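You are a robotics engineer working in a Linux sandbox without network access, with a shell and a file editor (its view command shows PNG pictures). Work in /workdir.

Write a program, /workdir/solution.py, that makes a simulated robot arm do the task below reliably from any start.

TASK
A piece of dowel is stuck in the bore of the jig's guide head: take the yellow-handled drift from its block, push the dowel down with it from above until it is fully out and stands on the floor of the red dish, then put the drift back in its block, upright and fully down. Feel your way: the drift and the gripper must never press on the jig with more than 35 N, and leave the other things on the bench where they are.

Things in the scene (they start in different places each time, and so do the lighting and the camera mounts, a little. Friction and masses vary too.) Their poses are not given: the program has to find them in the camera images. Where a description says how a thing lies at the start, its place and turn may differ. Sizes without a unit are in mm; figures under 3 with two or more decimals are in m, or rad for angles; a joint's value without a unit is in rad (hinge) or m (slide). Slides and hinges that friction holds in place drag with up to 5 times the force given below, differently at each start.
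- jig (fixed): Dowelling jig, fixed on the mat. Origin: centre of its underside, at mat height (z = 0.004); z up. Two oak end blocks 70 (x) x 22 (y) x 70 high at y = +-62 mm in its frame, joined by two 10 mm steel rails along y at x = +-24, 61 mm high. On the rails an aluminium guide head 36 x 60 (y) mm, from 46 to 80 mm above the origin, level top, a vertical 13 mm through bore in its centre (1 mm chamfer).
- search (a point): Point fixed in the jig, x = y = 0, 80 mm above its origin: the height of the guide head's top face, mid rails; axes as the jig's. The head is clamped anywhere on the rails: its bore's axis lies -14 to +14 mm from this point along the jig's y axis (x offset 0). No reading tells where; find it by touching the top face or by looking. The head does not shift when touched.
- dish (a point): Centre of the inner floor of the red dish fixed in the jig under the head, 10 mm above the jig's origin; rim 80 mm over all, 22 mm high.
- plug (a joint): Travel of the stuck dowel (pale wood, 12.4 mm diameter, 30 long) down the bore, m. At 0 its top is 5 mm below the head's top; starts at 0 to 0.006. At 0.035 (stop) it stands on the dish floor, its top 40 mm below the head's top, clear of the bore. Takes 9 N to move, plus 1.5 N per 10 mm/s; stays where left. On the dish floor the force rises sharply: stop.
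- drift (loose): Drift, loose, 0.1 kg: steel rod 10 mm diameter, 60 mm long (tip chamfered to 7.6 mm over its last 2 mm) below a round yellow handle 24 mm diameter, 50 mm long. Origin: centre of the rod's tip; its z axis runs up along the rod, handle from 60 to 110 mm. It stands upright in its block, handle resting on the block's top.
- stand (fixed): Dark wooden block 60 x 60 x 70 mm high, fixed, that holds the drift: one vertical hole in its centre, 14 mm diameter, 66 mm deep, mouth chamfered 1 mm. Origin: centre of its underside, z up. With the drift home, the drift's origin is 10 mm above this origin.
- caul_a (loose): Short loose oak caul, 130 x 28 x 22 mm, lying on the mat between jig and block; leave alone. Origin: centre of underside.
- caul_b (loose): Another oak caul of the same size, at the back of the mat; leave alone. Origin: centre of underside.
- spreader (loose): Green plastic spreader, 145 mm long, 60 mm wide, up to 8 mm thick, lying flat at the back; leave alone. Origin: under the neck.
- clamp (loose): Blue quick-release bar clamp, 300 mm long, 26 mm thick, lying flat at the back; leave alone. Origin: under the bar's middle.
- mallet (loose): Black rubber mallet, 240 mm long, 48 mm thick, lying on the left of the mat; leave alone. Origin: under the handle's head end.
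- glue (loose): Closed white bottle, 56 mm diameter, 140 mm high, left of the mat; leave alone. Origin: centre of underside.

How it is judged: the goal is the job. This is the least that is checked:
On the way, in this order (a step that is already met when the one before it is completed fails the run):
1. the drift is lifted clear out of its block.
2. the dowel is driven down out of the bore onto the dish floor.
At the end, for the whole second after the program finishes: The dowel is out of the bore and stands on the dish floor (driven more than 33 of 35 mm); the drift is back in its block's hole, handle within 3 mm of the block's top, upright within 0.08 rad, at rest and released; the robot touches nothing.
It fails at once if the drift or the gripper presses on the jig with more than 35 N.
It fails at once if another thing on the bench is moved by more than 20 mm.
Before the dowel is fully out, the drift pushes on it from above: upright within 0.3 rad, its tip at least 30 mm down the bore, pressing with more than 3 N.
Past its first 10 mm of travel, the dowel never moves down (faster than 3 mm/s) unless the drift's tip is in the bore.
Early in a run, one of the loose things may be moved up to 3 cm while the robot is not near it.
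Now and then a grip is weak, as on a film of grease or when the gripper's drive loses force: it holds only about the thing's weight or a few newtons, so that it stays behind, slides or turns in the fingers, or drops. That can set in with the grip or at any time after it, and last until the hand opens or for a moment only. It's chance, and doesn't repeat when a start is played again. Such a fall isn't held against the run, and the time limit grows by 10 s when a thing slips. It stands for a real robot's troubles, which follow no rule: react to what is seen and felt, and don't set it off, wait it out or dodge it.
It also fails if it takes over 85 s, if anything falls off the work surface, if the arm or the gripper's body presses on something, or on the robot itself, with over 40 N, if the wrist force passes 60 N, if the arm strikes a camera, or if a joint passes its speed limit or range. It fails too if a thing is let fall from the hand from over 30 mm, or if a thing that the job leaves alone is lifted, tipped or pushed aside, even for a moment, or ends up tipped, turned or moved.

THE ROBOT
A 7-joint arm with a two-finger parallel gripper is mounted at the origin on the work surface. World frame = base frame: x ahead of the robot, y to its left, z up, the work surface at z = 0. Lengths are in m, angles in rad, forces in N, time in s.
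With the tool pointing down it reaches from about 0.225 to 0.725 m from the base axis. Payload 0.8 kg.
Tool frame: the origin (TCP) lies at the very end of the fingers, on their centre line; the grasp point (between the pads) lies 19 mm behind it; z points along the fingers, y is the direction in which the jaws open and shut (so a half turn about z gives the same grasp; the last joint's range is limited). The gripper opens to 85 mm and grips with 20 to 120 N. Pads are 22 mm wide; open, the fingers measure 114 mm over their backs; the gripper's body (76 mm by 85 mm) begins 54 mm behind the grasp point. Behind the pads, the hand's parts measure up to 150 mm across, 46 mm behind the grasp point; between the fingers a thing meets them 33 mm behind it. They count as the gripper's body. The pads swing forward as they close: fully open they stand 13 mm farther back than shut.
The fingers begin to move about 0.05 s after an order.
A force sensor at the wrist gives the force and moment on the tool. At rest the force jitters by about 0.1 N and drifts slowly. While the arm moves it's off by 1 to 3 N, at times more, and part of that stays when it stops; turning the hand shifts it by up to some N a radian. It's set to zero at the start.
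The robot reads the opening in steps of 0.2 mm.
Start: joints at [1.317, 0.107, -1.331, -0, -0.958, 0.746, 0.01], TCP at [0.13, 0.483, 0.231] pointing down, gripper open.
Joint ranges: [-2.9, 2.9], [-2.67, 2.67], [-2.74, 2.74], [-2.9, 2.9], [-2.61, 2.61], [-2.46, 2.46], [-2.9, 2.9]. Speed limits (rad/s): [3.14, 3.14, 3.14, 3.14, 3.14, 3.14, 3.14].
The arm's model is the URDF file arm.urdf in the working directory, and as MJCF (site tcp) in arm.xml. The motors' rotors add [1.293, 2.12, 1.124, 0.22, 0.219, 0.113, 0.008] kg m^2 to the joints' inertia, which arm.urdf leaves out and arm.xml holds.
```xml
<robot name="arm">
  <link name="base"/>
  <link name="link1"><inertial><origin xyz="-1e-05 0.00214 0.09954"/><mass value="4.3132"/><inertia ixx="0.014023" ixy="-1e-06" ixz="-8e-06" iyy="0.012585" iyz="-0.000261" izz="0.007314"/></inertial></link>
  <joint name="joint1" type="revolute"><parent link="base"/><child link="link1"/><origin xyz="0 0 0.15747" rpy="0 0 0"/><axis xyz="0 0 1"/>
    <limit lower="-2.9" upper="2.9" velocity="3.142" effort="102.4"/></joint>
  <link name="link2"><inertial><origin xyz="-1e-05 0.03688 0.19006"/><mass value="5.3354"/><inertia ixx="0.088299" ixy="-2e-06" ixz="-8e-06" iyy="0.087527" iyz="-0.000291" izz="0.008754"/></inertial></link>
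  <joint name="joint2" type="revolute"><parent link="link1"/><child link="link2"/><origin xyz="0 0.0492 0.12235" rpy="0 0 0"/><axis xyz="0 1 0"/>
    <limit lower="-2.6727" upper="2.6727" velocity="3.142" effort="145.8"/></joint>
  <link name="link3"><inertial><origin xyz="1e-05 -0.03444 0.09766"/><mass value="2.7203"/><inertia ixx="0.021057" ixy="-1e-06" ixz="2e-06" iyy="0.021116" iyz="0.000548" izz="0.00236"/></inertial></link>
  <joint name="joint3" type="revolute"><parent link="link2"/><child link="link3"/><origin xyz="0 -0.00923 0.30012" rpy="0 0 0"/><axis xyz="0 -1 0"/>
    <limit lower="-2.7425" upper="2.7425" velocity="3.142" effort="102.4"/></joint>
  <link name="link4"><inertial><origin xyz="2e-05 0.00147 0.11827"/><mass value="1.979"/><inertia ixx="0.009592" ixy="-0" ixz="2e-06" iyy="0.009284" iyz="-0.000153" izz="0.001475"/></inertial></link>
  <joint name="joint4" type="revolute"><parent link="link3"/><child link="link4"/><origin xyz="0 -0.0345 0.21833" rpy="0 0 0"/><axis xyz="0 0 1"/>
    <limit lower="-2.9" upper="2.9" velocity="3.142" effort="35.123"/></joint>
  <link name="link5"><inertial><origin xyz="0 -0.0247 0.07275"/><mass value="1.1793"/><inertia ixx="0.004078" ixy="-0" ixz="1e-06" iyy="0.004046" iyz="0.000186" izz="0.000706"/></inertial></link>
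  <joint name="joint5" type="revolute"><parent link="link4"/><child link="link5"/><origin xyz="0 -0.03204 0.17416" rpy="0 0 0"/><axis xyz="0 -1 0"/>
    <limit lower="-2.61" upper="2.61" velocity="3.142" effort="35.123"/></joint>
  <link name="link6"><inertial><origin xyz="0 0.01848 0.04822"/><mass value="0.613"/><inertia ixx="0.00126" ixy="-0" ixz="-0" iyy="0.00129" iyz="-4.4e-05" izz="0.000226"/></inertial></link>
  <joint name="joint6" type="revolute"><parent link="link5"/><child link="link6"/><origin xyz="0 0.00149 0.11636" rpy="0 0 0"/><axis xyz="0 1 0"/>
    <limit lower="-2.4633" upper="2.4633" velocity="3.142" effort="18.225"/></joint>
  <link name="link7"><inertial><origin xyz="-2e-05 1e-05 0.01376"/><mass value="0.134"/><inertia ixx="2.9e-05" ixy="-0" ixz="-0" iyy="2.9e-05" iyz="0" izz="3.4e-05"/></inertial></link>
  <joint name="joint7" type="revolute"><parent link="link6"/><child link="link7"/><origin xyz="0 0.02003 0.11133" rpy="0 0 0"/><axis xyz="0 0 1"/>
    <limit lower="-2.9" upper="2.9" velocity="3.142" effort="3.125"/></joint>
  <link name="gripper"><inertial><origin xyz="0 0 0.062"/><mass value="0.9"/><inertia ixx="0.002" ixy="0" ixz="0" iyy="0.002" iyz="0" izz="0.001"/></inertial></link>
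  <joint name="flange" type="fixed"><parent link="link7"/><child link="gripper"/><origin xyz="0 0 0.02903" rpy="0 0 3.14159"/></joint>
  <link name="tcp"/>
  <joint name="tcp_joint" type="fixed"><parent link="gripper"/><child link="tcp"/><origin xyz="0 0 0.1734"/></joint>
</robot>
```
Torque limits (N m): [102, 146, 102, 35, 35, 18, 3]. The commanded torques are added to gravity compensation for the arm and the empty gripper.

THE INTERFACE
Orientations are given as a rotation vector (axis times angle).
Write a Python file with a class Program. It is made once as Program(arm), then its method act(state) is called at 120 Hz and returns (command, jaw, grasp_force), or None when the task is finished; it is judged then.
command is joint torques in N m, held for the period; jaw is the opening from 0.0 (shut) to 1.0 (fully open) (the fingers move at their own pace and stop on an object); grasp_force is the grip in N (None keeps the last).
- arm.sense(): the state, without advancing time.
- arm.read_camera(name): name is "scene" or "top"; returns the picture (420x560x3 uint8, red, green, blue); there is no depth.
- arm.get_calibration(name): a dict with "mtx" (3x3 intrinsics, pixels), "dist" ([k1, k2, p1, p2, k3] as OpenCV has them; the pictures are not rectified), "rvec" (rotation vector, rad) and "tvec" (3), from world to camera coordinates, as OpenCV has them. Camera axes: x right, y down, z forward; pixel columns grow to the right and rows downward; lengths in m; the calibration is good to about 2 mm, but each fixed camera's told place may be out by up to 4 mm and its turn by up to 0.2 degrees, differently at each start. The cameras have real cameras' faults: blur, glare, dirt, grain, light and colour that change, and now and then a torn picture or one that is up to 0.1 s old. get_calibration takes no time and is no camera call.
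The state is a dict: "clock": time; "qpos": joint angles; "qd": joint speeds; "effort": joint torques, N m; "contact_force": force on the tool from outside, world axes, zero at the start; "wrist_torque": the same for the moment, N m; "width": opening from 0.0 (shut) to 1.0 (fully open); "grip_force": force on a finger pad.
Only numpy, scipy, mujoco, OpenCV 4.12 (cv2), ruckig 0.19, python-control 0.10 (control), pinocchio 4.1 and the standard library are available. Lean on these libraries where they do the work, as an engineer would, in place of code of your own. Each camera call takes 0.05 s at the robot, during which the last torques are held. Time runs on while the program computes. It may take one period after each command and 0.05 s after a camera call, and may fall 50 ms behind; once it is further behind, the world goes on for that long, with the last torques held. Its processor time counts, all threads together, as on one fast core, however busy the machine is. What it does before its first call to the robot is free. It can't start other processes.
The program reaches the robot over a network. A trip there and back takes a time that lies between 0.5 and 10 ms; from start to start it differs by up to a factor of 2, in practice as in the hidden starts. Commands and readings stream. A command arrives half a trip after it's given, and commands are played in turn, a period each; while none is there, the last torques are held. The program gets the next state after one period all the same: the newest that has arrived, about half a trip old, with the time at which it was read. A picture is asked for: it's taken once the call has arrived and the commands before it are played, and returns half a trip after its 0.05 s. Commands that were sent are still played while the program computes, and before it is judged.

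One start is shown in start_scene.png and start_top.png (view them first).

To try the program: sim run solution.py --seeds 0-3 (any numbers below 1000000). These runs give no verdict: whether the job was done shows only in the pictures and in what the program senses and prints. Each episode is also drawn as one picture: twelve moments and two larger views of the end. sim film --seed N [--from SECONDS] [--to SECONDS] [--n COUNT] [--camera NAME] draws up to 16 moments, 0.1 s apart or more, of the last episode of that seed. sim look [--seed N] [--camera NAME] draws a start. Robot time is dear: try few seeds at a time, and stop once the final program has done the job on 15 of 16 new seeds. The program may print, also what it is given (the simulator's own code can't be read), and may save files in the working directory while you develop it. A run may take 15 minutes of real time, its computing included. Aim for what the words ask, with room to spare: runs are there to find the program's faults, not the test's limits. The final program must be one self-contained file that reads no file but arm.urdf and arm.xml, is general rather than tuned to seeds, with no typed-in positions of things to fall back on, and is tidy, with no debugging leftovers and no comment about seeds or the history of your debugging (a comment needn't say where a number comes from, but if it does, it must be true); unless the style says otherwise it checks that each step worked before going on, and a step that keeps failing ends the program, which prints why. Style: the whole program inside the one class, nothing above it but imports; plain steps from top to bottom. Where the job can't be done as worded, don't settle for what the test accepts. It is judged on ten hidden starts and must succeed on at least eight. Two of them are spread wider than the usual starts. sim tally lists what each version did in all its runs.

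View /workdir/start_scene.png

View /workdir/start_top.png

```bash
cd /workdir; ls -la; cat arm.xml; sim --help; sim run --help; sim look --help; nproc
```

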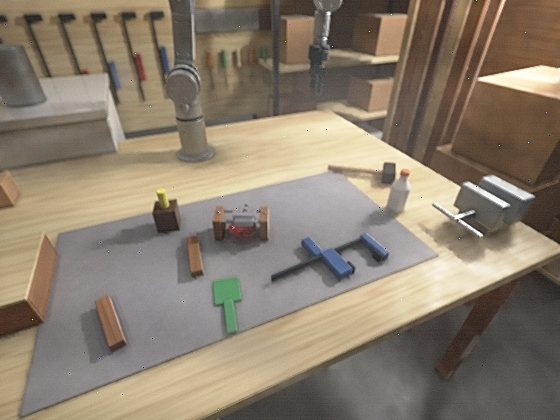

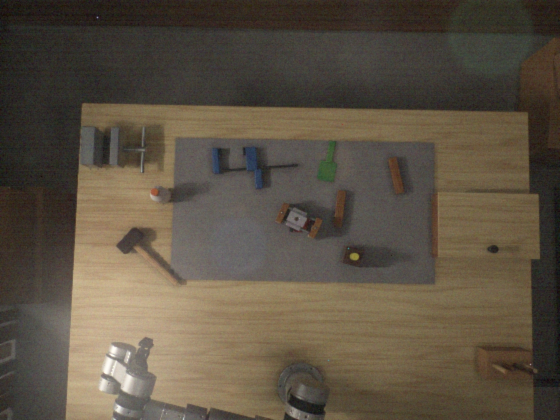

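```text
total 704
drwxr-xr-x  3 agent agent   4096 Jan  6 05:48 .
drwxr-xr-x 23 root  root    4096 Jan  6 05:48 ..
-rw-r--r--  1 agent agent   3471 Jan  1  1970 arm.urdf
-rw-r--r--  1 agent agent   2409 Jan  1  1970 arm.xml
drwxr-xr-x  2 agent agent   4096 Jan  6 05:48 pics
-rw-r--r--  1 agent agent 350551 Jan  1  1970 start_scene.png
-rw-r--r--  1 agent agent 348067 Jan  1  1970 start_top.png
<mujoco model="arm">
  <compiler angle="radian" eulerseq="XYZ"/>
  <worldbody>
    <body name="link1" pos="0 0 0.15747" euler="0 0 0">
      <joint name="joint1" axis="0 0 1" range="-2.9 2.9" armature="1.29"/>
      <inertial pos="-1e-05 0.00214 0.09954" mass="4.3132" fullinertia="0.014023 0.012585 0.007314 -1e-06 -8e-06 -0.000261"/>
      <body name="link2" pos="0 0.0492 0.12235" euler="0 0 0">
        <joint name="joint2" axis="0 1 0" range="-2.6727 2.6727" armature="2.12"/>
        <inertial pos="-1e-05 0.03688 0.19006" mass="5.3354" fullinertia="0.088299 0.087527 0.008754 -2e-06 -8e-06 -0.000291"/>
        <body name="link3" pos="0 -0.00923 0.30012" euler="0 0 0">
          <joint name="joint3" axis="0 -1 0" range="-2.7425 2.7425" armature="1.12"/>
          <inertial pos="1e-05 -0.03444 0.09766" mass="2.7203" fullinertia="0.021057 0.021116 0.00236 -1e-06 2e-06 0.000548"/>
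          <body name="link4" pos="0 -0.0345 0.21833" euler="0 0 0">
            <joint name="joint4" axis="0 0 1" range="-2.9 2.9" armature="0.22"/>
            <inertial pos="2e-05 0.00147 0.11827" mass="1.979" fullinertia="0.009592 0.009284 0.001475 -0 2e-06 -0.000153"/>
            <body name="link5" pos="0 -0.03204 0.17416" euler="0 0 0">
              <joint name="joint5" axis="0 -1 0" range="-2.61 2.61" armature="0.219"/>
              <inertial pos="0 -0.0247 0.07275" mass="1.1793" fullinertia="0.004078 0.004046 0.000706 -0 1e-06 0.000186"/>
              <body name="link6" pos="0 0.00149 0.11636" euler="0 0 0">
                <joint name="joint6" axis="0 1 0" range="-2.4633 2.4633" armature="0.113"/>
                <inertial pos="0 0.01848 0.04822" mass="0.613" fullinertia="0.00126 0.00129 0.000226 -0 -0 -4.4e-05"/>
                <body name="link7" pos="0 0.02003 0.11133" euler="0 0 0">
                  <joint name="joint7" axis="0 0 1" range="-2.9 2.9" armature="0.00792"/>
                  <inertial pos="-2e-05 1e-05 0.01376" mass="0.134" fullinertia="2.9e-05 2.9e-05 3.4e-05 -0 -0 0"/>
                  <body name="gripper" pos="0 0 0.02903" euler="0 0 3.14159">
                    <inertial pos="0 0 0.062" mass="0.9" diaginertia="0.002 0.002 0.001"/>
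                    <site name="tcp" pos="0 0 0.1734"/>
                  </body>
                </body>
              </body>
            </body>
          </body>
        </body>
      </body>
    </body>
  </worldbody>
</mujoco>usage: sim [-h] {run,look,film,tally} ...

positional arguments:
  {run,look,film,tally}

options:
  -h, --help            show this help message and exit
usage: sim run [-h] [--seeds SEEDS] [--film] program

positional arguments:
  program

options:
  -h, --help     show this help message and exit
  --seeds SEEDS
  --film
usage: sim look [-h] [--seed SEED] [--camera CAMERA]

options:
  -h, --help       show this help message and exit
  --seed SEED
  --camera CAMERA
4
```

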